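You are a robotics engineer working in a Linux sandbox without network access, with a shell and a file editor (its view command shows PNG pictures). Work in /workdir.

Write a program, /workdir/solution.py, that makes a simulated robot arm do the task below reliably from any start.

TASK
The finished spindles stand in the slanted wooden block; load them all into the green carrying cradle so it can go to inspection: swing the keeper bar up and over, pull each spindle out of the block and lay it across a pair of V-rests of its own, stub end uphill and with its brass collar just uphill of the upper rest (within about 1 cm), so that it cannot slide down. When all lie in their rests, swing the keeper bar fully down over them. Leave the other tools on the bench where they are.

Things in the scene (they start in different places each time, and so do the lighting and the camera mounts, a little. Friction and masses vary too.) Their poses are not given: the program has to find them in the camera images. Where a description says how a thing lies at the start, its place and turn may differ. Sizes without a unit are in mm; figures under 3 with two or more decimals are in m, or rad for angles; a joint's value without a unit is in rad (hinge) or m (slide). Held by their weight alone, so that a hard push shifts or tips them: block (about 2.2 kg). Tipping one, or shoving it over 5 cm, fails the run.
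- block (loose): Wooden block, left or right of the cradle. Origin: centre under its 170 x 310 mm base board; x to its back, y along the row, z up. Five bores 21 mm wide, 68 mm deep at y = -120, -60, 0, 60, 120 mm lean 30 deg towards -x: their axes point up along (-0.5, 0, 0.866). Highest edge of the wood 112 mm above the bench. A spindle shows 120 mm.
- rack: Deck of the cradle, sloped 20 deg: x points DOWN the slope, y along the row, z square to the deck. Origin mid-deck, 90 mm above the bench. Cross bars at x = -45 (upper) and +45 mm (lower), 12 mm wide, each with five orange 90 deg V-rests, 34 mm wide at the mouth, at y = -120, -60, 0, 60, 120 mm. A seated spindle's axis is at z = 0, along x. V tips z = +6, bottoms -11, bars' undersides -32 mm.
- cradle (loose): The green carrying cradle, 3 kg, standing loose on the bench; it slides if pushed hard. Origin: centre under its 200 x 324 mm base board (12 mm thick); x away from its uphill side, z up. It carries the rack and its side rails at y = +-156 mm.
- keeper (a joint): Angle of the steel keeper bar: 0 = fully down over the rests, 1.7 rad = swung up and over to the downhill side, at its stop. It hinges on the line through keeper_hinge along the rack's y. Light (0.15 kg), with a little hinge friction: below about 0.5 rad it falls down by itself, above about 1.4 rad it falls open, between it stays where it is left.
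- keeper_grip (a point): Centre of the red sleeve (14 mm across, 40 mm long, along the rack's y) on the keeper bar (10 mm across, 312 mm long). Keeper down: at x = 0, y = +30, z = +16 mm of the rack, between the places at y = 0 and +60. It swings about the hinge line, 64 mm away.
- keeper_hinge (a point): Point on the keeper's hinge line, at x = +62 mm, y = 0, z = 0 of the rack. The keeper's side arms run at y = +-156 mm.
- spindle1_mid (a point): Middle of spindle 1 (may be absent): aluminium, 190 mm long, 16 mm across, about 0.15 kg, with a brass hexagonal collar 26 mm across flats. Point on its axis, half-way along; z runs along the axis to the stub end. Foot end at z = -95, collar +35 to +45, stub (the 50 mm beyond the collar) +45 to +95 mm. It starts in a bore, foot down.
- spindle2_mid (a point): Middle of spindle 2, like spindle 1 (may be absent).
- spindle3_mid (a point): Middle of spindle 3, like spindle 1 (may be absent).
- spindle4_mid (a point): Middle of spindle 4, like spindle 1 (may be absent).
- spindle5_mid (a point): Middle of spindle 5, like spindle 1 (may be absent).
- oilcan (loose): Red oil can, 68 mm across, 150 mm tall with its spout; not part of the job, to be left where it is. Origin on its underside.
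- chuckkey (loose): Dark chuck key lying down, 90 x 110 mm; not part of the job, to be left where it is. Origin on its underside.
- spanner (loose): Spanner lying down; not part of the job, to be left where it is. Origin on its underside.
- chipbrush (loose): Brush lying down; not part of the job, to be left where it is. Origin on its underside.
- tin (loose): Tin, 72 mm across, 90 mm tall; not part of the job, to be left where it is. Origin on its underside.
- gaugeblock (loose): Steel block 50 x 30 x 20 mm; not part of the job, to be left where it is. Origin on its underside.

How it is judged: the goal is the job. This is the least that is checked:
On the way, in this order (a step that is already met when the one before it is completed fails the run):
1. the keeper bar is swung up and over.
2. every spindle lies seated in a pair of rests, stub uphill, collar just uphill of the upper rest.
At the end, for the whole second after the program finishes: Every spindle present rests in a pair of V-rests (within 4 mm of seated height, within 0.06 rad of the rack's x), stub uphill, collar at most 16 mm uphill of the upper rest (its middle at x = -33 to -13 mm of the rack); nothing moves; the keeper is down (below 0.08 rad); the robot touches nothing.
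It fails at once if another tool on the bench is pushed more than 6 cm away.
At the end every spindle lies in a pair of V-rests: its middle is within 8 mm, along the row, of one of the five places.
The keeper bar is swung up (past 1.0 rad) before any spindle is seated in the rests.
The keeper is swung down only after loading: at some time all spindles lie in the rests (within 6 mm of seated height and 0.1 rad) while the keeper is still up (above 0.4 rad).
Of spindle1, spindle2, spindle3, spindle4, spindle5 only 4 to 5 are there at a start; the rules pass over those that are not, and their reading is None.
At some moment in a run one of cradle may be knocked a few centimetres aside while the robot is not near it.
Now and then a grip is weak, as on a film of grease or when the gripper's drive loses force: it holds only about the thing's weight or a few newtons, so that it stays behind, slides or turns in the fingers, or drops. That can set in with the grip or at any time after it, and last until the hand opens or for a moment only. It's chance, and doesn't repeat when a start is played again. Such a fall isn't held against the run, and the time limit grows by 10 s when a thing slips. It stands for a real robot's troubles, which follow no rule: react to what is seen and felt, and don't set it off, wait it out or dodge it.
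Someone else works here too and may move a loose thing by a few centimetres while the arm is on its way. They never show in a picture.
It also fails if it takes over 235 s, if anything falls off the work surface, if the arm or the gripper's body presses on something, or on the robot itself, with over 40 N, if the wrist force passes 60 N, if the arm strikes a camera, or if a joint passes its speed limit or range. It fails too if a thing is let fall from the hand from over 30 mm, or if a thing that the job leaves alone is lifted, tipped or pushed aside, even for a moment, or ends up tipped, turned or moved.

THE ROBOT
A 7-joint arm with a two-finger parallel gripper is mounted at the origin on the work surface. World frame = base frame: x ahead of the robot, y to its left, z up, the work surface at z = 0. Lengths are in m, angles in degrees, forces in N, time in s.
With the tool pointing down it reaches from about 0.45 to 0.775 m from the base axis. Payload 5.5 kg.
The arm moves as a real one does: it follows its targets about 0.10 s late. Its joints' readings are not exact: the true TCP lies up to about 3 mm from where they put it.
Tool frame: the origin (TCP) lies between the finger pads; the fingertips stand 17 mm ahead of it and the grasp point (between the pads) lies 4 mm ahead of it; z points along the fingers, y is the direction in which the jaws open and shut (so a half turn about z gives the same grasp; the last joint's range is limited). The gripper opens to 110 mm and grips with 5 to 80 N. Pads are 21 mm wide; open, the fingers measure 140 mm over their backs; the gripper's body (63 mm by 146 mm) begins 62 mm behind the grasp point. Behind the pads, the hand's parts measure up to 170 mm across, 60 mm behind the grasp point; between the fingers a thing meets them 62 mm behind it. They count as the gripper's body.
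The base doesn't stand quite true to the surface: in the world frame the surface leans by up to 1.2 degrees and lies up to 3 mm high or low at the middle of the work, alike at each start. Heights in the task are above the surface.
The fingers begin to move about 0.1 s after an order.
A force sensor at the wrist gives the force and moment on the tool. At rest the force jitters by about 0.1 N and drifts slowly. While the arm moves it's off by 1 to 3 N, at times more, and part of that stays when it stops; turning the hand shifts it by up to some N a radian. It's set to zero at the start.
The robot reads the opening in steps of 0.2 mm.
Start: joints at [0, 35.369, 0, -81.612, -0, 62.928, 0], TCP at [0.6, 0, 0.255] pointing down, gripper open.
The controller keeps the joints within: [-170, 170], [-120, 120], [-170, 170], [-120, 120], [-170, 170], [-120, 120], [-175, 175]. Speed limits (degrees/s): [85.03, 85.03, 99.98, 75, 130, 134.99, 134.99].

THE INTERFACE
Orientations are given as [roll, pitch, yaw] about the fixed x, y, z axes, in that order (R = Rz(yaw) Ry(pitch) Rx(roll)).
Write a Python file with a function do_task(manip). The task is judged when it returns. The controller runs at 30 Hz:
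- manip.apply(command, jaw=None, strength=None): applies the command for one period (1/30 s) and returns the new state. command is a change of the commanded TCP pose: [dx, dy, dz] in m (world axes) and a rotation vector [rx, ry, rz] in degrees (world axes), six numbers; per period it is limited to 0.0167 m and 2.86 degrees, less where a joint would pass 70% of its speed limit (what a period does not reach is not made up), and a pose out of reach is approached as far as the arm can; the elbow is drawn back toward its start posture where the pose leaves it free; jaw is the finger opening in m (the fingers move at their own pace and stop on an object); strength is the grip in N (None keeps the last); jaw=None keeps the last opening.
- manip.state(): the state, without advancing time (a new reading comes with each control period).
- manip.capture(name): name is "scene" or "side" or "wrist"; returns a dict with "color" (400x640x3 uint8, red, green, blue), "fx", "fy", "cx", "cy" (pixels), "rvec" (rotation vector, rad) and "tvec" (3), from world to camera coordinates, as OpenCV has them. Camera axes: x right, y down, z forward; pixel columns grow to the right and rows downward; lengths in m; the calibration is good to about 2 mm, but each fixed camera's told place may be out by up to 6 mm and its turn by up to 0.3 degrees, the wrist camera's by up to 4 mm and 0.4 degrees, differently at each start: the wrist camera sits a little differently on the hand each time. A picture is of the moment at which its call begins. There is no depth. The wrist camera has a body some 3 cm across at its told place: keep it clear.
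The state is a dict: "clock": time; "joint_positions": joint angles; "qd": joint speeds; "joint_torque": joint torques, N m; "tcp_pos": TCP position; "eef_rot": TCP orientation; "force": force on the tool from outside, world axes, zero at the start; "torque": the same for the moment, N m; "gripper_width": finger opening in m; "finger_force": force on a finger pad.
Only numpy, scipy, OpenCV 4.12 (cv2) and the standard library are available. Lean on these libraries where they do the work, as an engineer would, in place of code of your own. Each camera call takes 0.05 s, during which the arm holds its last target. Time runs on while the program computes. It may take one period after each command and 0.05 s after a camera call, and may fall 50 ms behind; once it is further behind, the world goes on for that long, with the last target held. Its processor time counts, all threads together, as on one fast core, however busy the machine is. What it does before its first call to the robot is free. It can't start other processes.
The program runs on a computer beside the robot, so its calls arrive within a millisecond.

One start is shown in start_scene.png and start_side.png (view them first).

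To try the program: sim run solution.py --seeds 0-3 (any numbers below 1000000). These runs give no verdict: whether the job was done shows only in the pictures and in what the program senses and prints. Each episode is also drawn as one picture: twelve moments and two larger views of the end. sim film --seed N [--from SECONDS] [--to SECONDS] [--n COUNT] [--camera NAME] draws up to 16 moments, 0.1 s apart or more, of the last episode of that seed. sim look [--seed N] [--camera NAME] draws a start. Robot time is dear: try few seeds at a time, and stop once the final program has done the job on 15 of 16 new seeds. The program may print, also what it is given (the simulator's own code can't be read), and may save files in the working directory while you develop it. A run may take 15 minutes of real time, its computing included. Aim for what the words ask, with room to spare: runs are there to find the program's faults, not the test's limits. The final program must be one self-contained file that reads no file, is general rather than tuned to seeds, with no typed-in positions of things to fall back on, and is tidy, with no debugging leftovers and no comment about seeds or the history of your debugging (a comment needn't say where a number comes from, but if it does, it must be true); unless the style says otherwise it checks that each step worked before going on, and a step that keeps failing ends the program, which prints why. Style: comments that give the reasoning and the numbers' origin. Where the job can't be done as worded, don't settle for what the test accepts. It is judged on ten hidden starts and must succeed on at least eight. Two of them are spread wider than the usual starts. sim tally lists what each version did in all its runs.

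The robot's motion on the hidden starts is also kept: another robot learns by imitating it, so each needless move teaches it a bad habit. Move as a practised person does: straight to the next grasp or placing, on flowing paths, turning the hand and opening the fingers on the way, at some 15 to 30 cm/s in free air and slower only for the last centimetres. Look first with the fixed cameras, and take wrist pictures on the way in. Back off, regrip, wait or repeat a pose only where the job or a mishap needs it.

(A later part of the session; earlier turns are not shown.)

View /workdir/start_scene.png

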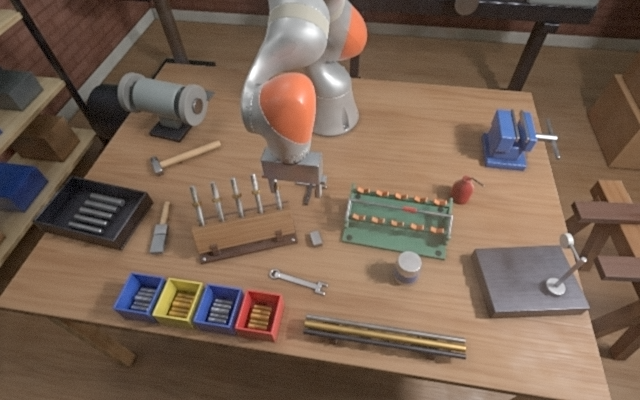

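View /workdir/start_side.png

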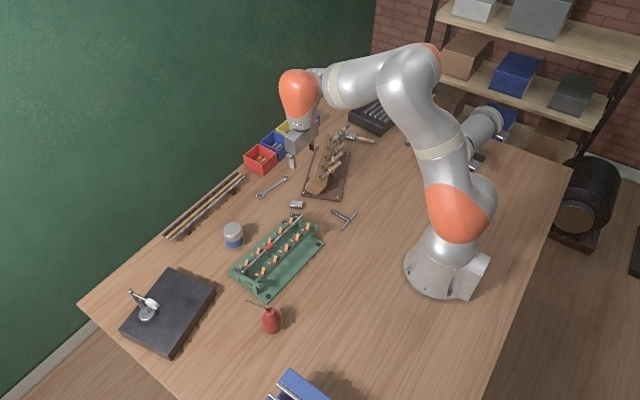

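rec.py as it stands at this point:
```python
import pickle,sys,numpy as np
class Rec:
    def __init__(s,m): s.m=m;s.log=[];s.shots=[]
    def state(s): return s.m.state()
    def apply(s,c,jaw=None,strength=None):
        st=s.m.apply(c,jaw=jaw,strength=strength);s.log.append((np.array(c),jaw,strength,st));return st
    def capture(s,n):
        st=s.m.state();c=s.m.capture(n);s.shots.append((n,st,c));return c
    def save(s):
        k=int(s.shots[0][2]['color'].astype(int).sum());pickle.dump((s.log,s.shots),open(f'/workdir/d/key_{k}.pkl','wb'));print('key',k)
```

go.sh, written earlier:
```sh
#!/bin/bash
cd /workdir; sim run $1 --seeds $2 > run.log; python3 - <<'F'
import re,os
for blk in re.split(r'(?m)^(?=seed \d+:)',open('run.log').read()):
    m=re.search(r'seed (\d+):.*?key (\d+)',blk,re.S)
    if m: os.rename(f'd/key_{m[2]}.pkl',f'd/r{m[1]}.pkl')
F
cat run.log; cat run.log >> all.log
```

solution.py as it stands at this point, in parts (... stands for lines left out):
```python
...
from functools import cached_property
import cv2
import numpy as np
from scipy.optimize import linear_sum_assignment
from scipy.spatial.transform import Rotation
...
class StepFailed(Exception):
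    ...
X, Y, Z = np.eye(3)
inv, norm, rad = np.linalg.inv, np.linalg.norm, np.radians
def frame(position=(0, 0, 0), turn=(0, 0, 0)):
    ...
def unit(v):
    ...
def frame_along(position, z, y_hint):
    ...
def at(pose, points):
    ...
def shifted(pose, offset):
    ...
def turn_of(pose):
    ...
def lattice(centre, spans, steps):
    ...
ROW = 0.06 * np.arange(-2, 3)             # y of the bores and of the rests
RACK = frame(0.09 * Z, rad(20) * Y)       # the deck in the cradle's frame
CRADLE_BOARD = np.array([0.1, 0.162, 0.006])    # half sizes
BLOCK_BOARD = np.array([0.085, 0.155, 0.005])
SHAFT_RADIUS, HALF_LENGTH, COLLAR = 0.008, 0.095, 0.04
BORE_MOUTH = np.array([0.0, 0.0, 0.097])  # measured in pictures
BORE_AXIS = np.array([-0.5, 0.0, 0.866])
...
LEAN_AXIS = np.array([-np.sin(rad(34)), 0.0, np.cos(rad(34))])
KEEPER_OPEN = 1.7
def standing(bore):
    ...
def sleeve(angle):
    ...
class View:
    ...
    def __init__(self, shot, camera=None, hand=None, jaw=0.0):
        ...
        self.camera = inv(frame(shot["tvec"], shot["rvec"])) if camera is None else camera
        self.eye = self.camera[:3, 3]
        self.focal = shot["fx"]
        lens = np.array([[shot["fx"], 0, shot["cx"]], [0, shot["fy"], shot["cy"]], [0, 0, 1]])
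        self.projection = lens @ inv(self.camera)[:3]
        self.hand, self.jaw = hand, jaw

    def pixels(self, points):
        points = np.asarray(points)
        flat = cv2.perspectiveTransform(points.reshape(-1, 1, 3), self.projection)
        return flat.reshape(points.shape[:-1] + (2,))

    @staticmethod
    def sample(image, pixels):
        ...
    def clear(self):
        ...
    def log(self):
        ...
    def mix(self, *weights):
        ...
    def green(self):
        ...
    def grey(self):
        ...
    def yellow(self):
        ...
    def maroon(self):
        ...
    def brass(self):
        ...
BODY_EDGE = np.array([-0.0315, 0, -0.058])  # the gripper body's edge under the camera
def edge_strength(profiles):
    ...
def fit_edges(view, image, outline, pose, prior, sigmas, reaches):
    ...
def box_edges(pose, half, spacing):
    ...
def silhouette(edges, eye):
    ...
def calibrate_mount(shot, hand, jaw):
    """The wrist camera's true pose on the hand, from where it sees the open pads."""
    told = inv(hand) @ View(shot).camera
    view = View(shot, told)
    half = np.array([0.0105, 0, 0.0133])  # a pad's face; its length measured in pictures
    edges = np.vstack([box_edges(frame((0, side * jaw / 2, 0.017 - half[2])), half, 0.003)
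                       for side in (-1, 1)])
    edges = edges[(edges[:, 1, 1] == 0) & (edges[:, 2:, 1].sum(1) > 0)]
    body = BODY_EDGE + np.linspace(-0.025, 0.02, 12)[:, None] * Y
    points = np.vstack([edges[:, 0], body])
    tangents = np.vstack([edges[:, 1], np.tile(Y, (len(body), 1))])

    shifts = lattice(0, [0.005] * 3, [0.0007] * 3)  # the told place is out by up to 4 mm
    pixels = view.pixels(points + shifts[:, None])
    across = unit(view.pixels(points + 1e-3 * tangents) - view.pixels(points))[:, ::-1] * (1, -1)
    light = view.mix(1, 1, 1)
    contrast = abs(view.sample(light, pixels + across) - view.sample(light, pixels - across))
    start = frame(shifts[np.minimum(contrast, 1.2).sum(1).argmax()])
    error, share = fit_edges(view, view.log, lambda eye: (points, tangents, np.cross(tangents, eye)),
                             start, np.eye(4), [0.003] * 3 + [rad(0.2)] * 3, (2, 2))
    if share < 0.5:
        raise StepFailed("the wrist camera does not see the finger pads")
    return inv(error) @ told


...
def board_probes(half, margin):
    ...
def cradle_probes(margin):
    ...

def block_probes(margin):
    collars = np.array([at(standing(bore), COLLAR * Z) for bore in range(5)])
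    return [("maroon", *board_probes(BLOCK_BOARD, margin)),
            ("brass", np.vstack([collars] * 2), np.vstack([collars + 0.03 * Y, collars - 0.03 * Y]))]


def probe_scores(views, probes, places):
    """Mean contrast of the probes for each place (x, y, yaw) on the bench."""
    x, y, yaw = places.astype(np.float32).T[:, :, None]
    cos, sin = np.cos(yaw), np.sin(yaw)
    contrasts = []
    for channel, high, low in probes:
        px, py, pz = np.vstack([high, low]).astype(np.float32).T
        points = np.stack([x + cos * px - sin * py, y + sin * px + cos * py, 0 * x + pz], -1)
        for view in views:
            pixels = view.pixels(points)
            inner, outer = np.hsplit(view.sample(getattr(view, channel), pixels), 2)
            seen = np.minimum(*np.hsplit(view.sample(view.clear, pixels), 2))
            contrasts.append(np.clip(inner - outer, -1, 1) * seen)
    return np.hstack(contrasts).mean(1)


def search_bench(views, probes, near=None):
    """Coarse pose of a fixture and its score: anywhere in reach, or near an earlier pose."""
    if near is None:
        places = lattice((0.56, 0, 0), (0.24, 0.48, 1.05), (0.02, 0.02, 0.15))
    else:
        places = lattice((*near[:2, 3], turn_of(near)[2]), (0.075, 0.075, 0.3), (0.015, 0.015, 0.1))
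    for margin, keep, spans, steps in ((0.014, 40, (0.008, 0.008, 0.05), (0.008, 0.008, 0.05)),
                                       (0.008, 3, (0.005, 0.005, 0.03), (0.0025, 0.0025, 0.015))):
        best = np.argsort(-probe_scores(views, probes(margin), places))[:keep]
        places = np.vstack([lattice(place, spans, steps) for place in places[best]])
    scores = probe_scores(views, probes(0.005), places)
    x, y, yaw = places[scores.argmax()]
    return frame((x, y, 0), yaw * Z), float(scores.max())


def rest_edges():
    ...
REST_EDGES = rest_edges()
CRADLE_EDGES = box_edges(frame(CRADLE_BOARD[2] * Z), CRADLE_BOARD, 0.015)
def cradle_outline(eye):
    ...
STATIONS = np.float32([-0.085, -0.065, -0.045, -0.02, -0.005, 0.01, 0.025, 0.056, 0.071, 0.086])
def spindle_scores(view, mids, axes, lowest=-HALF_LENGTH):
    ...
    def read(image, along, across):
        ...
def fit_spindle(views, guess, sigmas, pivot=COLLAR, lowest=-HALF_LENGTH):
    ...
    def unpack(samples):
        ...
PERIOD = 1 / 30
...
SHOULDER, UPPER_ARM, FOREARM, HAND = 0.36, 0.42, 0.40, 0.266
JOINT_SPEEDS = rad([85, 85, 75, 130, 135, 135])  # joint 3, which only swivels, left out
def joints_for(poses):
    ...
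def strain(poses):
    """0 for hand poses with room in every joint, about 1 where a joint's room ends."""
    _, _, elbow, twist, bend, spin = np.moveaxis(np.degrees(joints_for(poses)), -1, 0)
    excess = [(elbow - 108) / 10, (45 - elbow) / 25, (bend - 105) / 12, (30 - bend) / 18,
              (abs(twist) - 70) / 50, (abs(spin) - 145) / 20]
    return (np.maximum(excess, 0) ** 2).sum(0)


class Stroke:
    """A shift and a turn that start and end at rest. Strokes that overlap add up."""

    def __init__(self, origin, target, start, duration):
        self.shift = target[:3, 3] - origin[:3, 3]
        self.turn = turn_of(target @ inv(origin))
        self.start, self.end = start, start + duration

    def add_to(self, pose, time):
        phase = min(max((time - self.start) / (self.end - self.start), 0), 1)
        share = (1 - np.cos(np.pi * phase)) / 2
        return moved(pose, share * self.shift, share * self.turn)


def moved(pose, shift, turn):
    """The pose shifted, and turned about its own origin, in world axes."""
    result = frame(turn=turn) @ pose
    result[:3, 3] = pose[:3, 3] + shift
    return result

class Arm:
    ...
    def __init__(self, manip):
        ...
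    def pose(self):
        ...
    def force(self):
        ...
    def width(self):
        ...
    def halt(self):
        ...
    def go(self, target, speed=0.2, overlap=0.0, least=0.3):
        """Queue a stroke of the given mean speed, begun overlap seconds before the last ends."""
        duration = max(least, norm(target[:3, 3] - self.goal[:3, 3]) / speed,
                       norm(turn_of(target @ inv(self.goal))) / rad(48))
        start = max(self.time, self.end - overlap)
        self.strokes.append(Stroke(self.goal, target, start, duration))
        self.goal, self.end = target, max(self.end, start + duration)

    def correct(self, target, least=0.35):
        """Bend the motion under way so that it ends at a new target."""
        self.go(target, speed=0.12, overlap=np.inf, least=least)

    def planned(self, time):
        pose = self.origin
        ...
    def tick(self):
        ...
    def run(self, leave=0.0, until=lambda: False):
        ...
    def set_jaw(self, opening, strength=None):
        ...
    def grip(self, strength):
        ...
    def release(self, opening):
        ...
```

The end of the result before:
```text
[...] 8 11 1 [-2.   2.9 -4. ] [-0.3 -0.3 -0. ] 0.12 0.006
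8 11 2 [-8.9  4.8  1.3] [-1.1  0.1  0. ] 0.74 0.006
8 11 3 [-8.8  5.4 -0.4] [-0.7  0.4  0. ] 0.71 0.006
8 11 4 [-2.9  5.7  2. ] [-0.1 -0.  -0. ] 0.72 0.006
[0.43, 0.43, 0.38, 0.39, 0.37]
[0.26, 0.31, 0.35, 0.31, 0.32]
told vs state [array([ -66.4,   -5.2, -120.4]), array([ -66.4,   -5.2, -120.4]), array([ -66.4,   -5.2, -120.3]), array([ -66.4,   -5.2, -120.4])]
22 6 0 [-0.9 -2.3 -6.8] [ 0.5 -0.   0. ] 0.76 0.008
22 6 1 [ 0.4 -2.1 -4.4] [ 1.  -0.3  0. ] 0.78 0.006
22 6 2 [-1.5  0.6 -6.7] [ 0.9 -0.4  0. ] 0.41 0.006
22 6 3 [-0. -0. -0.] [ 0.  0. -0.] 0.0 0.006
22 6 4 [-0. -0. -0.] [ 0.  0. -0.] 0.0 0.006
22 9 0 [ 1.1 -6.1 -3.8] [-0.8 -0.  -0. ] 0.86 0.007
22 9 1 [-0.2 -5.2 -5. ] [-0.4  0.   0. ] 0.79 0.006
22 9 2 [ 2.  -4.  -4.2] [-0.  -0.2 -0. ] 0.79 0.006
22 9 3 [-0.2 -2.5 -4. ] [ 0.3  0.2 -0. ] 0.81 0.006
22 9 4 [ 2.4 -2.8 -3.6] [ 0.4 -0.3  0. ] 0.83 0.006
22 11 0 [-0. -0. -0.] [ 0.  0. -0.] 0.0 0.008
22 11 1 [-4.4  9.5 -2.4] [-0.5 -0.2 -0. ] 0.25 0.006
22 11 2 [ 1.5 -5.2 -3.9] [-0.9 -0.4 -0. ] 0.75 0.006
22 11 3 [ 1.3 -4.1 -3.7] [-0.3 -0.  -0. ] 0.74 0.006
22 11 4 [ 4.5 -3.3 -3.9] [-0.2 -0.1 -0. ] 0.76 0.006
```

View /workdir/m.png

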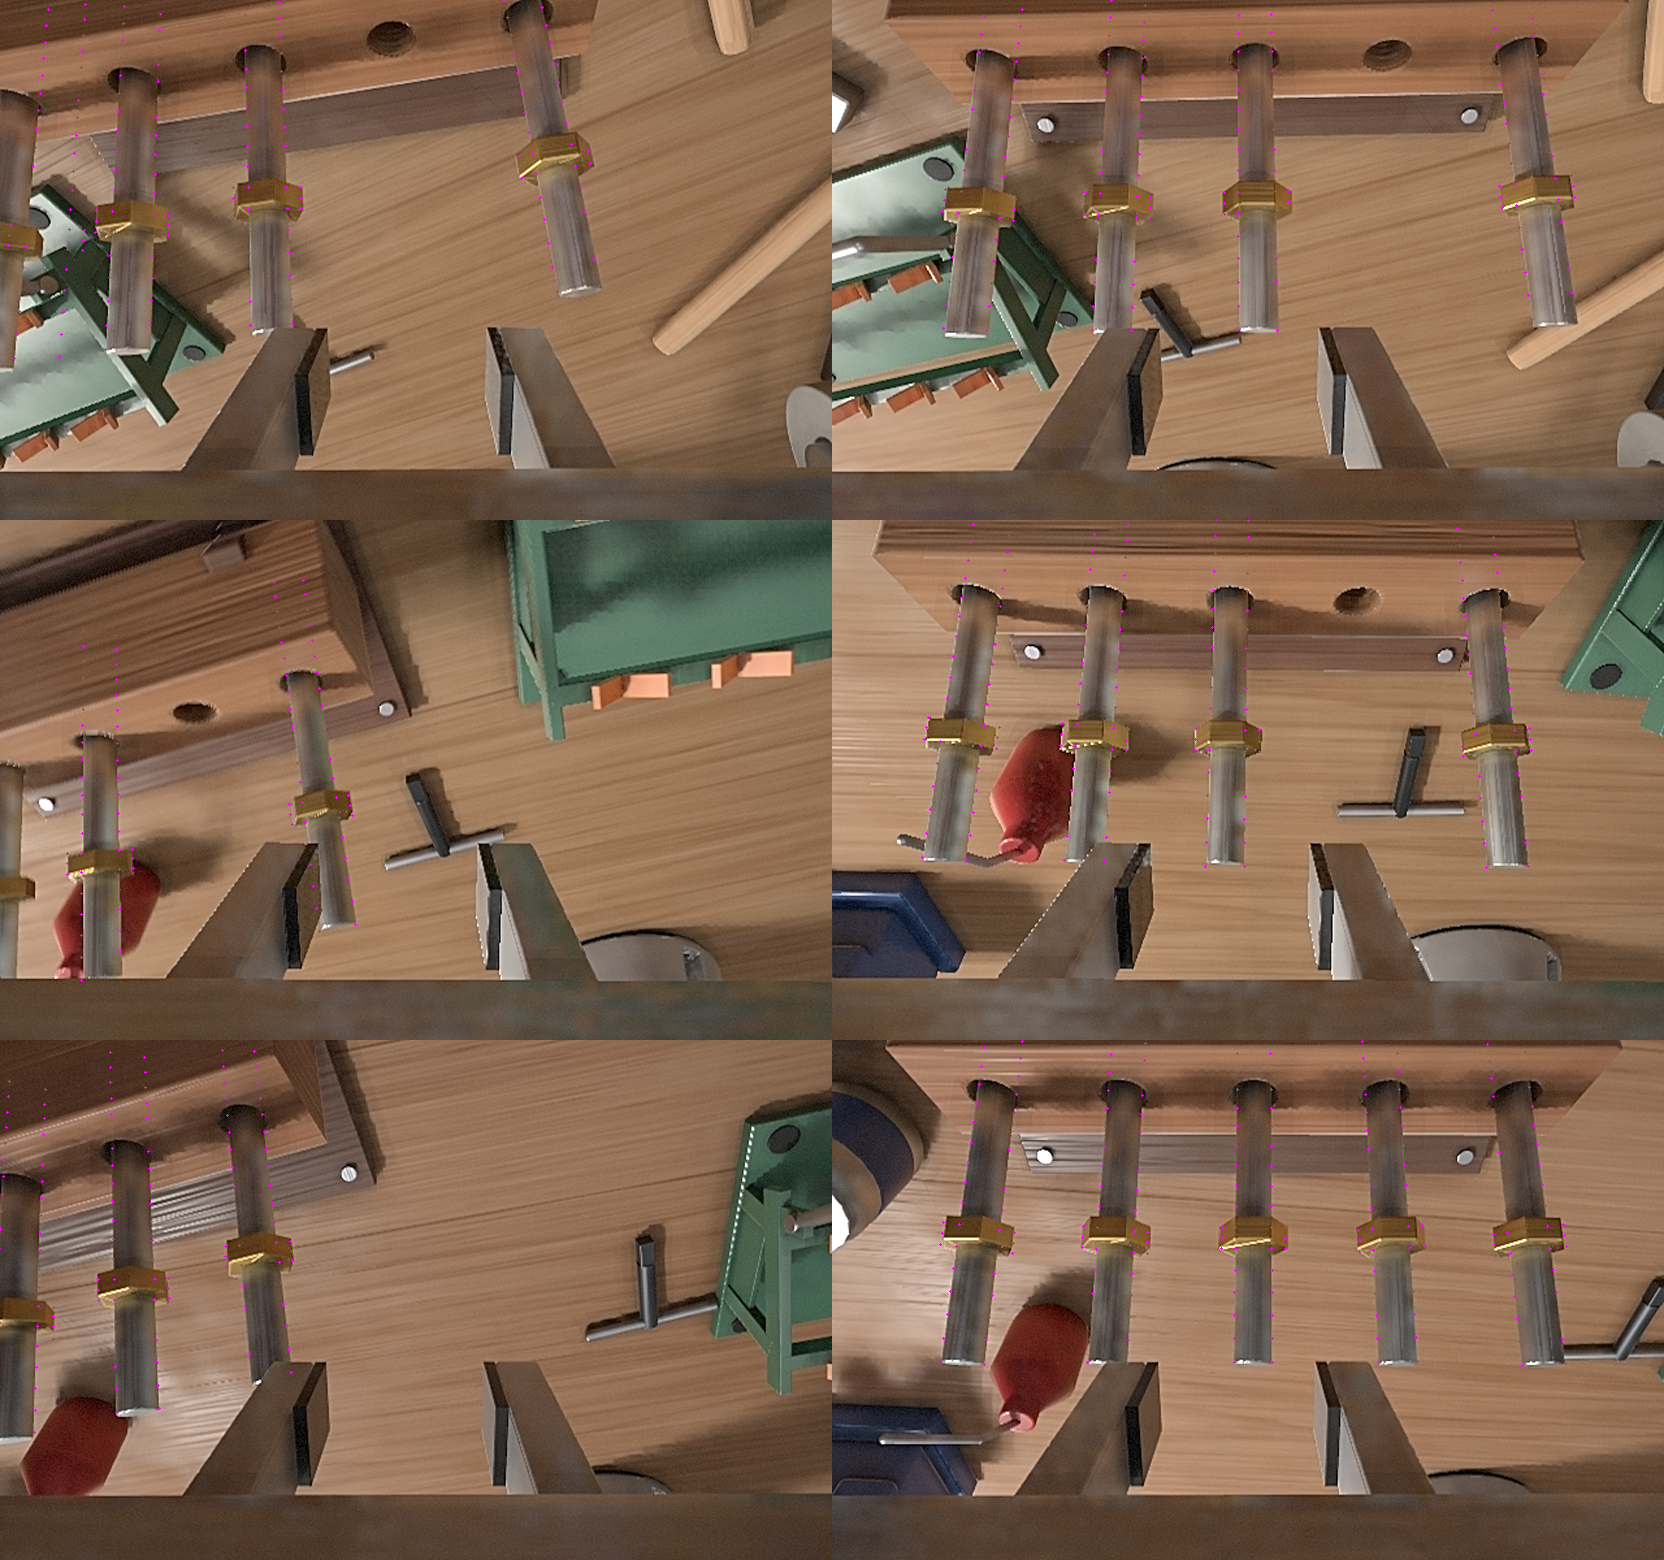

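```bash
cd /workdir; cat > ed.py <<'E'
def sub(p,*pairs):
    t=open(p).read()
    for a,b in zip(pairs[::2],pairs[1::2]):
        assert t.count(a)==1,(p,a,t.count(a));t=t.replace(a,b)
    open(p,'w').write(t)
def between(p,a,b,new):
    t=open(p).read();i=t.index(a);j=t.index(b,i) if b else len(t);open(p,'w').write(t[:i]+new+t[j:])
E
python3 - <<'E'
from ed import *
sub('src/b_view.py','''    def pixels(self, points):
''','''    def pixels(self, points, pose=np.eye(4)):
        """Where points, given in the frame pose, show in the picture."""
''','self.projection)\n','self.projection @ pose)\n')
sub('src/c_fix.py','def probe_scores(views, probes, places)','def probe_scores(views, probes, bench, places)','view.pixels(points)','view.pixels(points, bench)',
'def search_bench(views, probes, near=None)','def search_bench(views, probes, bench=np.eye(4), near=None)','probes(margin), places','probes(margin), bench, places','probes(0.005), places','probes(0.005), bench, places',
'return frame((x, y, 0), yaw * Z), float','return bench @ frame((x, y, 0), yaw * Z), float')
open('src/c_fix.py','a').write('''def keeper_angle(views, cradle):
    """The angle at which the red sleeve shows on its arc, or None if it does not show."""
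    angles = np.arange(-0.2, KEEPER_OPEN + 0.21, 0.02)
    points = np.array([sleeve(a) for a in angles])[:, None] + np.outer(np.arange(-3, 4), 0.005 * Y)
    red = sum(np.clip(-view.sample(view.yellow, view.pixels(points, cradle)) / 4 - 0.5, 0, 1).mean(1)
              for view in views)
    return float(np.median(angles[red > 0.8 * red.max()])) if red.max() > 0.3 else None


''')
between('src/e_arm.py','class Stroke','def moved','''class Stroke:
    """A shift and a turn that start and end at rest. Strokes that overlap add up."""

    def __init__(self, path, turn, start, duration):
        self.path, self.turn = path, turn  # path: share of the way -> shift
        self.start, self.end = start, start + duration

    def add_to(self, pose, time):
        phase = min(max((time - self.start) / (self.end - self.start), 0), 1)
        share = (1 - np.cos(np.pi * phase)) / 2
        return moved(pose, self.path(share), share * self.turn)


''')
between('src/e_arm.py','    def go(','    def correct','''    def sweep(self, path, duration, overlap=0.0, turn=np.zeros(3)):
        """Queue a stroke that begins overlap seconds before the last one ends."""
        start = max(self.time, self.end - overlap)
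        self.strokes.append(Stroke(path, turn, start, duration))
        self.goal, self.end = moved(self.goal, path(1), turn), max(self.end, start + duration)

    def go(self, target, speed=0.2, overlap=0.0, least=0.3):
        """Queue a straight stroke. speed is its mean; the peak is 1.57 times that."""
        shift, turn = target[:3, 3] - self.goal[:3, 3], turn_of(target @ inv(self.goal))
        duration = max(least, norm(shift) / speed, norm(turn) / rad(48))
        self.sweep(lambda share: share * shift, duration, overlap, turn)

''')
E
cat > src/f_plan.py <<'E'
# ---------------------------------------------------------------- choosing grasps

GRASP_POINT = 0.004 * Z
STUB = 0.069       # station gripped: the middle of the stub, which overhangs the rack freely
HOVER = 0.09       # length of the straight run in to a grasp or a placing
PULL = 0.125       # 70 mm free the foot; the rest rounds the corner into the carry
PULL_AXIS = unit(BORE_AXIS + LEAN_AXIS)  # leads off both walls that the spindle leans on
SLANTS = rad(np.arange(40, 86, 5))
ROLLS = rad([0, -8, 8, -16, 16])  # at 16 deg the hand's body still clears the neighbours


def seat(place):
    """Pose, in the cradle, of a seated spindle. At x = -16 mm the collar meets the upper rest."""
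    return RACK @ frame_along((-0.0205, ROW[place], 0), -X, Y)


def grasp(station, slant, roll=0.0):
    """Hand pose on a spindle: slant is its angle to the stub, roll its turn about the axis."""
    return (frame(station * Z, roll * Z) @ frame(turn=(np.pi + slant) * Y) @ frame(-GRASP_POINT))


def station_of(held):
    """Where along the spindle the pads are, from its pose in the hand."""
    return at(inv(held), GRASP_POINT)[2]


def in_jaws(held):
    """The pose in the hand that the flat pads leave a spindle: in the plane between them."""
    return frame_along(held[:3, 3] * (1, 0, 1), held[:3, 2] * (1, 0, 1), Y)


STUB_GRASPS = np.array([[grasp(STUB, slant, roll) for roll in ROLLS] for slant in SLANTS])


def grasp_costs(spindle, way_out):
    """Cost of each of STUB_GRASPS: the arm's strain there and on the way out, and the roll."""
    hands = spindle @ STUB_GRASPS
    poses = np.array([hands, hands @ frame(-HOVER * Z), shifted(hands, way_out)])
    return strain(poses).max(0) + 2 * ROLLS ** 2


def plan_transfer(block, bores, cradle, places):
    """Grasp and place for the first of bores, leaving good places for the others.

    A spindle tips by 36 deg from bore to rest, and the slant of the grasp shares that between
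    the two ends: a far block wants an upright hand, and so does a near cradle.
    """
    picks = np.array([grasp_costs(block @ standing(bore), PULL * block[:3, :3] @ PULL_AXIS)
                      for bore in bores])
    puts = np.array([grasp_costs(cradle @ seat(place), HOVER * Z) for place in places])
    # Strain at the cradle counts less once it is high: placing() can pivot the spindle instead.
    costs = (picks.min(2)[:, None] + 0.4 * np.log1p(puts.min(2) / 0.4)
             + 0.5 * (SLANTS - rad(55)) ** 2)
    in_order = 0.004 * np.subtract.outer(bores, places) ** 2
    column = linear_sum_assignment(costs.min(2) + in_order)[1][0]
    slant = costs[0, column].argmin()
    return STUB_GRASPS[slant, picks[0, slant].argmin()], places[column]


def placing(seated, held):
    """(roll, pivot) with which the arm can best lay down the spindle as it is held.

    A pivot means that the spindle arrives that much too steep, lands on the lower rest and
    turns between the pads while the stub is lowered.
    """
    options = [(roll, pivot) for pivot in rad(np.arange(0, 76, 5))
               for roll in (ROLLS if pivot < rad(20) else [0])]
    rolls, pivots = np.transpose(options)
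    hands = np.array([hand_at_seat(seated, held, *option) for option in options])
    leaning = np.arccos(-hands[:, 2, 2])
    costs = strain(hands) + 2 * rolls ** 2 + 2 * pivots + 10 * np.maximum(leaning - rad(40), 0)
    return options[costs.argmin()]


def hand_at_seat(seated, held, roll, pivot):
    station = station_of(held) * Z
    return seated @ frame(station, roll * Z) @ frame(turn=pivot * Y) @ frame(-station) @ inv(held)


E
cat > src/g_job.py <<'E'
# ---------------------------------------------------------------- the job

OPENING = 0.044    # 14 mm beside the shaft, and 15 mm from the fingers' backs to the next one
GRIP = 45.0
TRIES = 4
SEEN = 0.45        # wrist pictures score a spindle above 0.6 and an empty bore below 0.3
SHOWN = -0.021     # lowest station that shows above a bore


class Job:
    def __init__(self, manip):
        self.manip = manip
        self.arm = Arm(manip)
        views = self.fixed_views()
        self.mount = calibrate_mount(manip.capture("wrist"), self.arm.pose, self.arm.width)
        self.cradle, score = search_bench(views, cradle_probes)
        if score < 0.2:
            raise StepFailed("the cradle is not to be seen")
        self.block, score = search_bench(views, block_probes)
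        if score < 0.12:
            raise StepFailed("the block is not to be seen")
        self.tilt_sigma = rad(1.0)
        self.bores = list(range(5))
        self.loaded = []

    def say(self, *a):
        print("%.1f" % self.manip.state()["clock"], *[np.round(x, 2) if not isinstance(x, str) and x is not None else x for x in a])

    # ---- looking

    def fixed_views(self):
        return [View(self.manip.capture(name)) for name in ("scene", "side")]

    def wrist_view(self):
        hand, jaw = self.arm.pose, self.arm.width
        return View(self.manip.capture("wrist"), hand @ self.mount, hand, jaw)

    @property
    def bench(self):
        """The leaning bench's frame under the robot, as the cradle standing on it shows it."""
        return self.cradle @ inv(frame((*self.cradle[:2, 3], 0), turn_of(self.cradle) * Z))

    def track_cradle(self, view):
        """Refine the cradle's pose in a wrist picture; find it anew if it has been moved."""
        def fit(start):
            sigmas = [0.02, 0.02, 0.003, self.tilt_sigma, self.tilt_sigma, 0.1]
            return fit_edges(view, view.green, cradle_outline, start, start, sigmas, (12, 6, 3, 2))

        def search(views):
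            return fit(search_bench(views, cradle_probes, self.bench, self.cradle)[0])

        pose, share = fit(self.cradle)
        other, other_share = search([view])
        s0 = share
        if share < 0.35 or other_share > share + 0.08:
            # The wrist camera alone could take one pair of rests for the next.
            pose, share = max((pose, share), search([view] + self.fixed_views()),
                              key=lambda result: result[1])
        self.say("  cradle", 1e3 * (pose - self.cradle)[:3, 3], np.degrees(turn_of(pose)), s0, other_share, share)
        if share < 0.25:
            raise StepFailed("the cradle is lost from sight")
        self.cradle, self.tilt_sigma = pose, rad(0.1)

    def survey_block(self):
        """Find the block and its spindles while the hand is not in front of it."""
        views = self.fixed_views()
        self.block, _ = search_bench(views, block_probes, self.bench, self.block)
        # The side camera looks along the spindles, so only the scene camera tells them apart.
        scores = [fit_spindle(views[:1], self.block @ standing(bore), [0.004] * 3 + [0.02] * 2,
                              lowest=SHOWN)[1] for bore in self.bores]
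        self.say("bores", scores)
        if min(scores) < 0.6 * np.median(scores):
            self.bores.pop(np.argmin(scores))
        # From the cradle's side first, so that no spindle is carried past a standing one.
        if at(inv(self.block), self.cradle[:3, 3])[1] > 0:
            self.bores.reverse()

    # ---- moving in on something

    def approach(self, target, way_back, aim, overlap=0.3, until=lambda: False):
        """Flow through a hover point on to a target that aim(wrist view) refines on the way.

        Returns False if aim finds nothing or until() comes to hold.
        """
        arm, run_in = self.arm, 0.8
        arm.go(shifted(target, HOVER * way_back), overlap=overlap)
        for _ in range(TRIES):
            arm.go(target, overlap=0.35, least=run_in)
            for leave, tolerance in ((run_in + 0.15, 0.03), (0.45, 0.008)):
                if arm.run(leave, until):
                    return False
                target = aim(self.wrist_view())
                if target is None:
                    arm.halt()
                    return False
                error = inv(arm.goal) @ target
                if norm(error[:3, 3]) + 0.08 * norm(turn_of(error)) > tolerance:
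                    break  # too far off to be bent in on the way that is left
                arm.correct(target)
            else:
                return True
            self.say("re-aim", 1e3 * error[:3, 3])
            arm.halt()
            arm.go(shifted(target, HOVER * way_back), least=0.7)
        raise StepFailed("the target keeps changing while the hand moves in")

    # ---- the keeper

    def swing_keeper(self, start, end):
        """Lead the keeper by its sleeve from one angle to the other, and see that it is there."""
        arm = self.arm
        for _ in range(TRIES):
            holds = [frame_along(sleeve(start), np.tan(tilt) * X - Z, side * X)
                     for tilt in rad([0, -10, 10]) for side in (1, -1)]
            hold = min(holds, key=lambda hold: (
                strain(self.cradle @ np.array([hold, shifted(hold, sleeve(end) - sleeve(start))])).max()
                + abs(hold[0, 2]) + 0.1 * norm(turn_of(inv(arm.goal) @ self.cradle @ hold))))

            def aim(view):
                self.track_cradle(view)
                return self.cradle @ hold

            def arc(share):
                # The sleeve rolls on the pad that pushes it and would wedge there on the steep
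                # first part of the arc, unless the pad gains a bit more than its 7 mm a radian.
                swung = share * (end - start)
                rolled = 0.009 * min(abs(swung), 0.7) * Z
                return self.cradle[:3, :3] @ (sleeve(start + swung) - sleeve(start) + rolled)

            arm.set_jaw(0.038)  # the fingers' backs then fit between the cross bars
            self.approach(self.cradle @ hold, Z, aim)
            arm.run(leave=0.1)
            arm.set_jaw(0.016, 15)  # a loose fork: squeezed, the turning sleeve drags the cradle
            arm.sweep(arc, 1.3, overlap=-0.2)
            jammed = arm.run(until=lambda: norm(arm.force) > 25)
            arm.release(0.038)
            arm.go(shifted(arm.goal, 0.07 * Z), least=0.6)
            arm.run(leave=0.3)
            angle = keeper_angle([self.wrist_view()], self.cradle)
            if angle is None:
                arm.run()
                angle = keeper_angle([self.wrist_view()] + self.fixed_views(), self.cradle)
            self.say("keeper", angle, jammed * 1)
            if angle is None:
                raise StepFailed("the keeper's sleeve is not to be seen")
            if abs(angle - end) < 0.2 and not jammed:
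                return
            start = np.clip(angle, 0, KEEPER_OPEN)
        raise StepFailed(f"the keeper stays at {start:.2f} rad")

    # ---- a spindle

    def take(self, spindle, hold, sigmas, lowest=-HALF_LENGTH):
        """Move in on a spindle and grip it. Returns its pose in the hand, or None."""
        arm, views, guess = self.arm, [], spindle

        def aim(view):
            nonlocal spindle
            views.append(view)
            found, score = fit_spindle(views[-2:], spindle, sigmas, lowest=lowest)
            E = inv(guess) @ found; self.say("  spindle", 1e3 * (at(E, .04 * Z) - .04 * Z), np.degrees(turn_of(E)), score)
            if score > SEEN:
                spindle = found
            elif len(views) > 1:
                return None
            return spindle @ hold

        arm.set_jaw(OPENING)
        if not self.approach(spindle @ hold, -(spindle @ hold)[:3, 2], aim):
            return None
        arm.run(leave=0.06)
        width = arm.grip(GRIP)
        self.say("grip", width * 1e3, arm.force)
        if abs(width - 2 * SHAFT_RADIUS) > 0.003:
            return None
        return in_jaws(inv(arm.pose) @ spindle)

    def empty_handed(self):
        return self.arm.width < 0.01

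    def check_hold(self, view, held):
        """The spindle's pose in the hand now."""
        guess, station = view.hand @ held, station_of(held)
        near, score = fit_spindle([view], guess, [0.002, 0.001, 0.003, 0.01, 0.01], station)
        far, far_score = fit_spindle([view], guess, [0.003, 0.001, 0.01, 0.01, 0.3], station)
        E = inv(guess) @ near; F = inv(guess) @ far
        self.say("  held", 1e3 * (at(E, station * Z) - station * Z), np.degrees(turn_of(E)), score, "|", 1e3 * (at(F, station * Z) - station * Z), np.degrees(turn_of(F)), far_score)
        return in_jaws(inv(view.hand) @ (far if far_score > score + 0.08 else near))

    def pull(self, held):
        arm = self.arm
        arm.go(shifted(arm.goal, PULL * self.block[:3, :3] @ PULL_AXIS), least=1.1)
        if arm.run(leave=0.5, until=lambda: self.empty_handed() or norm(arm.force) > 30):
            return None
        return self.check_hold(self.wrist_view(), held)

    def lay(self, held, place):
        arm = self.arm
        roll, pivot = placing(self.cradle @ seat(place), held)
        self.say("lay", place, np.degrees([roll, pivot]))

        def raised(angle):
            reach = station_of(held) + 0.071 - 0.012 * np.sin(angle)
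            return (self.cradle @ seat(place) @ frame(turn=roll * Z))[:3, :3] @ (
                reach * np.array([np.sin(angle), 0, np.cos(angle)]) - (station_of(held) + 0.071) * Z)

        def target():
            return shifted(hand_at_seat(self.cradle @ seat(place), held, roll, pivot), raised(pivot) + 0.005 * up)

        def aim(view):
            nonlocal held
            self.track_cradle(view)
            held = self.check_hold(view, held)
            return target()

        up = (self.cradle @ RACK)[:3, 2]
        if not self.approach(target(), Z, aim, 0.45, self.empty_handed):
            return False
        if pivot:
            arm.sweep(lambda share: raised((1 - share) * pivot) - raised(pivot), 0.4 + 1.5 * pivot, 0.2)
        arm.go(shifted(arm.goal, -0.009 * up), overlap=0.3, least=0.7)
        arm.run(leave=0.6)
        free = arm.force @ up
        touched = arm.run(until=lambda: arm.force @ up > free + 5)
        self.say("touch", touched * 1, 1e3 * (inv(self.cradle @ seat(place)) @ arm.pose @ held)[:3, 3], arm.force)
        arm.release(OPENING)
        arm.go(arm.goal @ frame(-0.06 * Z), least=0.55)
        arm.run(leave=0.3)
        found, score = fit_spindle([self.wrist_view()], self.cradle @ seat(place), [0.002, 0.002, 0.005, 0.02, 0.01])
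        E = inv(self.cradle @ seat(place)) @ found
        self.say("SEATED", 1e3 * E[:3, 3], np.degrees(turn_of(E)), score)
        return True

    def run(self):
        self.swing_keeper(0.0, 1.62)
        self.survey_block()
        while self.bores:
            places = [place for place in range(5) if place not in self.loaded]
            hold, place = plan_transfer(self.block, self.bores, self.cradle, places)
            bore = self.bores.pop(0)
            self.say("bore", bore, np.degrees(np.arccos(-hold[2, 2])), np.degrees(np.arcsin(hold[0, 1])))
            held = self.take(self.block @ standing(bore), hold, [0.005, 0.006, 0.006, 0.02, 0.01], SHOWN)
            if held is not None:
                held = self.pull(held)
            if held is None or not self.lay(held, place):
                for _ in range(30): self.arm.tick()
                self.wrist_view(); self.fixed_views()
                raise StepFailed("lost")
            self.loaded.append(place)
        self.swing_keeper(KEEPER_OPEN, 0.02)
        self.arm.run()


def do_task(manip):
    try:
        Job(manip).run()
    except StepFailed as reason:
        print(f"Stopped: {reason}.")
E
cat > dev.py <<'E'
import sys,traceback;sys.path.insert(0,'/workdir')
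import solution,numpy as np
np.set_printoptions(suppress=True,linewidth=200)
from rec import Rec
def do_task(m):
    m=Rec(m)
    try: solution.do_task(m)
    except Exception: print(traceback.format_exc())
    finally: m.save()
E
cat src/*.py > solution.py; ./go.sh dev.py 0,22
```

```text
seed 0: ran (41.1 s, 0.18 s of it while the program computed)
  peaks (forces smoothed over 0.04 s; joint_speed as a share of its limit): {'wrist_N': 15.77, 'joint_speed': 0.58}
  printed:
    1.8   cradle [ 7.28 -3.36  2.32] [-0.41 -0.15  0.7 ] 0.55 0.37 0.55
    2.4   cradle [-0.83 -0.08  0.25] [-0.4  -0.17  1.  ] 0.56 0.24 0.56
    4.8 keeper 1.69 0
    4.9 bores [0.46 0.16 0.41 0.36 0.49]
    4.9 bore 4 55.0 0.0
    6.2   spindle [ 4.38 -2.43 -6.28] [ 0.31 -0.11  0.  ] 0.63
    6.7   spindle [ 3.19 -2.85 -7.  ] [ 0.42 -0.18  0.  ] 0.7
    7.4 grip 15.11 [-0.22  0.26  0.85]
    8.1   held [0.74 0.24 0.07] [-0.11  0.    0.  ] 0.73 | [ 1.51  0.23 -0.05] [ 0.32  4.5  -0.01] 0.74
    8.1 lay 4 [16.  0.]
    9.6   cradle [-0.54  1.98 -1.04] [-0.38 -0.13  0.64] 0.51 0.48 0.51
    9.6   held [0.31 0.12 0.43] [ 0.02  0.04 -0.  ] 0.73 | [0.93 0.13 0.35] [-0.14 -2.21 -0.  ] 0.75
    10.2   cradle [-0.49 -0.03 -0.17] [-0.37 -0.09  0.63] 0.45 0.45 0.45
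    10.2   held [ 0.46  0.15 -0.02] [-0.06 -0.05 -0.  ] 0.74 | [ 0.64  0.18 -0.43] [ 0.36  5.29 -0.02] 0.77
    10.7 touch 1 [ 0.9  -0.11  0.12] [ 0.09 -1.49  8.59]
    11.2 SEATED [-0.03 -0.16 -5.88] [ 0.2   0.02 -0.  ] 0.77
    11.2 bore 3 55.0 0.0
    13.4   spindle [ 6.35 -2.05 -4.95] [-0.01 -0.29 -0.  ] 0.69
    14.0   spindle [ 3.74 -3.1  -6.78] [ 0.5  -0.45  0.  ] 0.71
    14.7 grip 15.11 [-0.54  0.32  1.4 ]
    15.4   held [-0.25  0.28 -0.68] [-0.18  0.21  0.  ] 0.68 | [ 1.33  0.33 -1.08] [-0.26  5.96  0.01] 0.7
    15.4 lay 3 [16. 10.]
    16.9   cradle [ 0.83 -0.18  0.17] [-0.37 -0.11  1.13] 0.37 0.37 0.37
    16.9   held [-0.38 -0.1  -0.08] [ 0.24  0.01 -0.  ] 0.73 | [ 2.21  0.2  -0.1 ] [ 0.05  5.37 -0.  ] 0.77
    17.4   cradle [ 0.06 -0.05 -1.06] [-0.33 -0.13  0.93] 0.42 0.14 0.42
    17.4   held [ 0.14 -0.43  0.05] [ 0.32  0.04 -0.  ] 0.73 | [-0.05  0.49 -0.98] [ 0.63  9.7  -0.05] 0.79
    18.5 touch 1 [-11.25  -3.4    0.87] [ 2.62 -3.96 11.62]
    18.9 SEATED [-1.94 -1.38 -4.76] [-0.33  0.01  0.  ] 0.7
    18.9 bore 2 55.0 0.0
    21.1   spindle [ 4.69 -2.59 -6.23] [-0.18 -0.18 -0.  ] 0.7
    21.6   spindle [ 3.48 -3.09 -6.95] [ 0.17 -0.34  0.  ] 0.7
    22.4 grip 15.11 [-0.19  0.93  1.09]
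    23.0   held [ 0.62  0.24 -0.43] [-0.04  0.05  0.  ] 0.68 | [-0.29 -0.06 -1.81] [ 0.04  5.1  -0.  ] 0.71
    23.0 lay 2 [16. 15.]
    24.5   cradle [ 0.14 -0.5   2.26] [-0.31 -0.13  1.16] 0.44 0.11 0.44
    24.5   held [ 0.23  0.22 -0.54] [-0.01 -0.04 -0.  ] 0.76 | [ 0.22  0.04 -0.63] [ 0.08 -0.26  0.  ] 0.75
    25.0   cradle [-0.21  0.25 -1.98] [-0.33 -0.17  0.97] 0.4 0.14 0.4
    25.0   held [ 0.33 -0.4   0.58] [ 0.29 -0.01  0.  ] 0.72 | [ 0.21  0.35 -0.19] [ 0.45  7.02 -0.03] 0.8
    26.2 touch 1 [-16.38  -4.87   2.17] [ 0.76 -0.68 13.42]
    26.6 SEATED [-1.21 -0.73 -4.76] [-0.07 -0.14 -0.  ] 0.72
    26.6 bore 0 55.0 -8.0
    29.0   spindle [ 4.41 -2.48 -6.29] [-0.1 -0.  -0. ] 0.72
    29.5   spindle [ 2.5  -3.38 -7.67] [ 0.13 -0.09  0.  ] 0.75
    30.2 grip 15.11 [-0.03  0.29  1.42]
    30.9   held [ 0.32  0.34 -0.44] [-0.06  0.04  0.  ] 0.68 | [ 0.6   0.13 -3.12] [-0.1  11.04  0.01] 0.7
    30.9 lay 1 [ 0. 25.]
    32.5   cradle [-0.75 -1.13  0.04] [-0.33 -0.18  0.87] 0.4 0.41 0.4
    32.5   held [ 1.44  0.31 -0.61] [-0.08 -0.15 -0.  ] 0.74 | [ 0.83  0.27 -0.41] [-0.07 -1.67 -0.  ] 0.74
    33.1   cradle [ 0.07  0.36 -0.66] [-0.32 -0.18  0.96] 0.44 0.18 0.44
    33.1   held [0.3  0.22 0.43] [-0. -0. -0.] 0.75 | [0.59 0.21 0.65] [ 0.31  5.53 -0.02] 0.78
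    34.5 touch 1 [-27.76  -0.09   6.22] [ 2.59 -5.23  9.38]
    34.9 SEATED [-0.06 -0.67 -4.3 ] [-0.05 -0.   -0.  ] 0.76
    36.4   cradle [ 1.8  -0.37  1.23] [-0.31 -0.16  0.77] 0.53 0.28 0.53
    37.0   cradle [-0.08 -0.39  0.18] [-0.32 -0.15  0.91] 0.34 0.14 0.34
    39.5 keeper -0.05 0
    key 78752903
seed 22: ran (10.78 s, 0.2 s of it while the program computed)
  peaks (forces smoothed over 0.04 s; joint_speed as a share of its limit): {'wrist_N': 5.64, 'joint_speed': 0.55}
  printed:
    1.7   cradle [ 4.98 -8.57  0.45] [-0.15 -0.61  2.88] 0.66 0.31 0.66
    2.3   cradle [-1.22  0.4  -1.49] [-0.16 -0.66  2.86] 0.64 0.7 0.64
    4.8 keeper 1.72 0
    4.9 bores [0.44 0.44 0.4  0.39 0.36]
    4.9 bore 0 65.0 8.0
    6.6   spindle [ 1.12 -0.87 -2.56] [ 0.59 -0.1   0.  ] 0.74
    7.1   spindle [ 3.8  -2.51 -3.52] [ 0.51 -0.17  0.  ] 0.79
    7.8 grip 15.11 [-0.71  0.41  1.45]
    Stopped: lost.
    key 81626436
seed 0 drawn, picture: /workdir/pics/film_40_0.png
seed 22 drawn, picture: /workdir/pics/film_40_22.png
2 run
```

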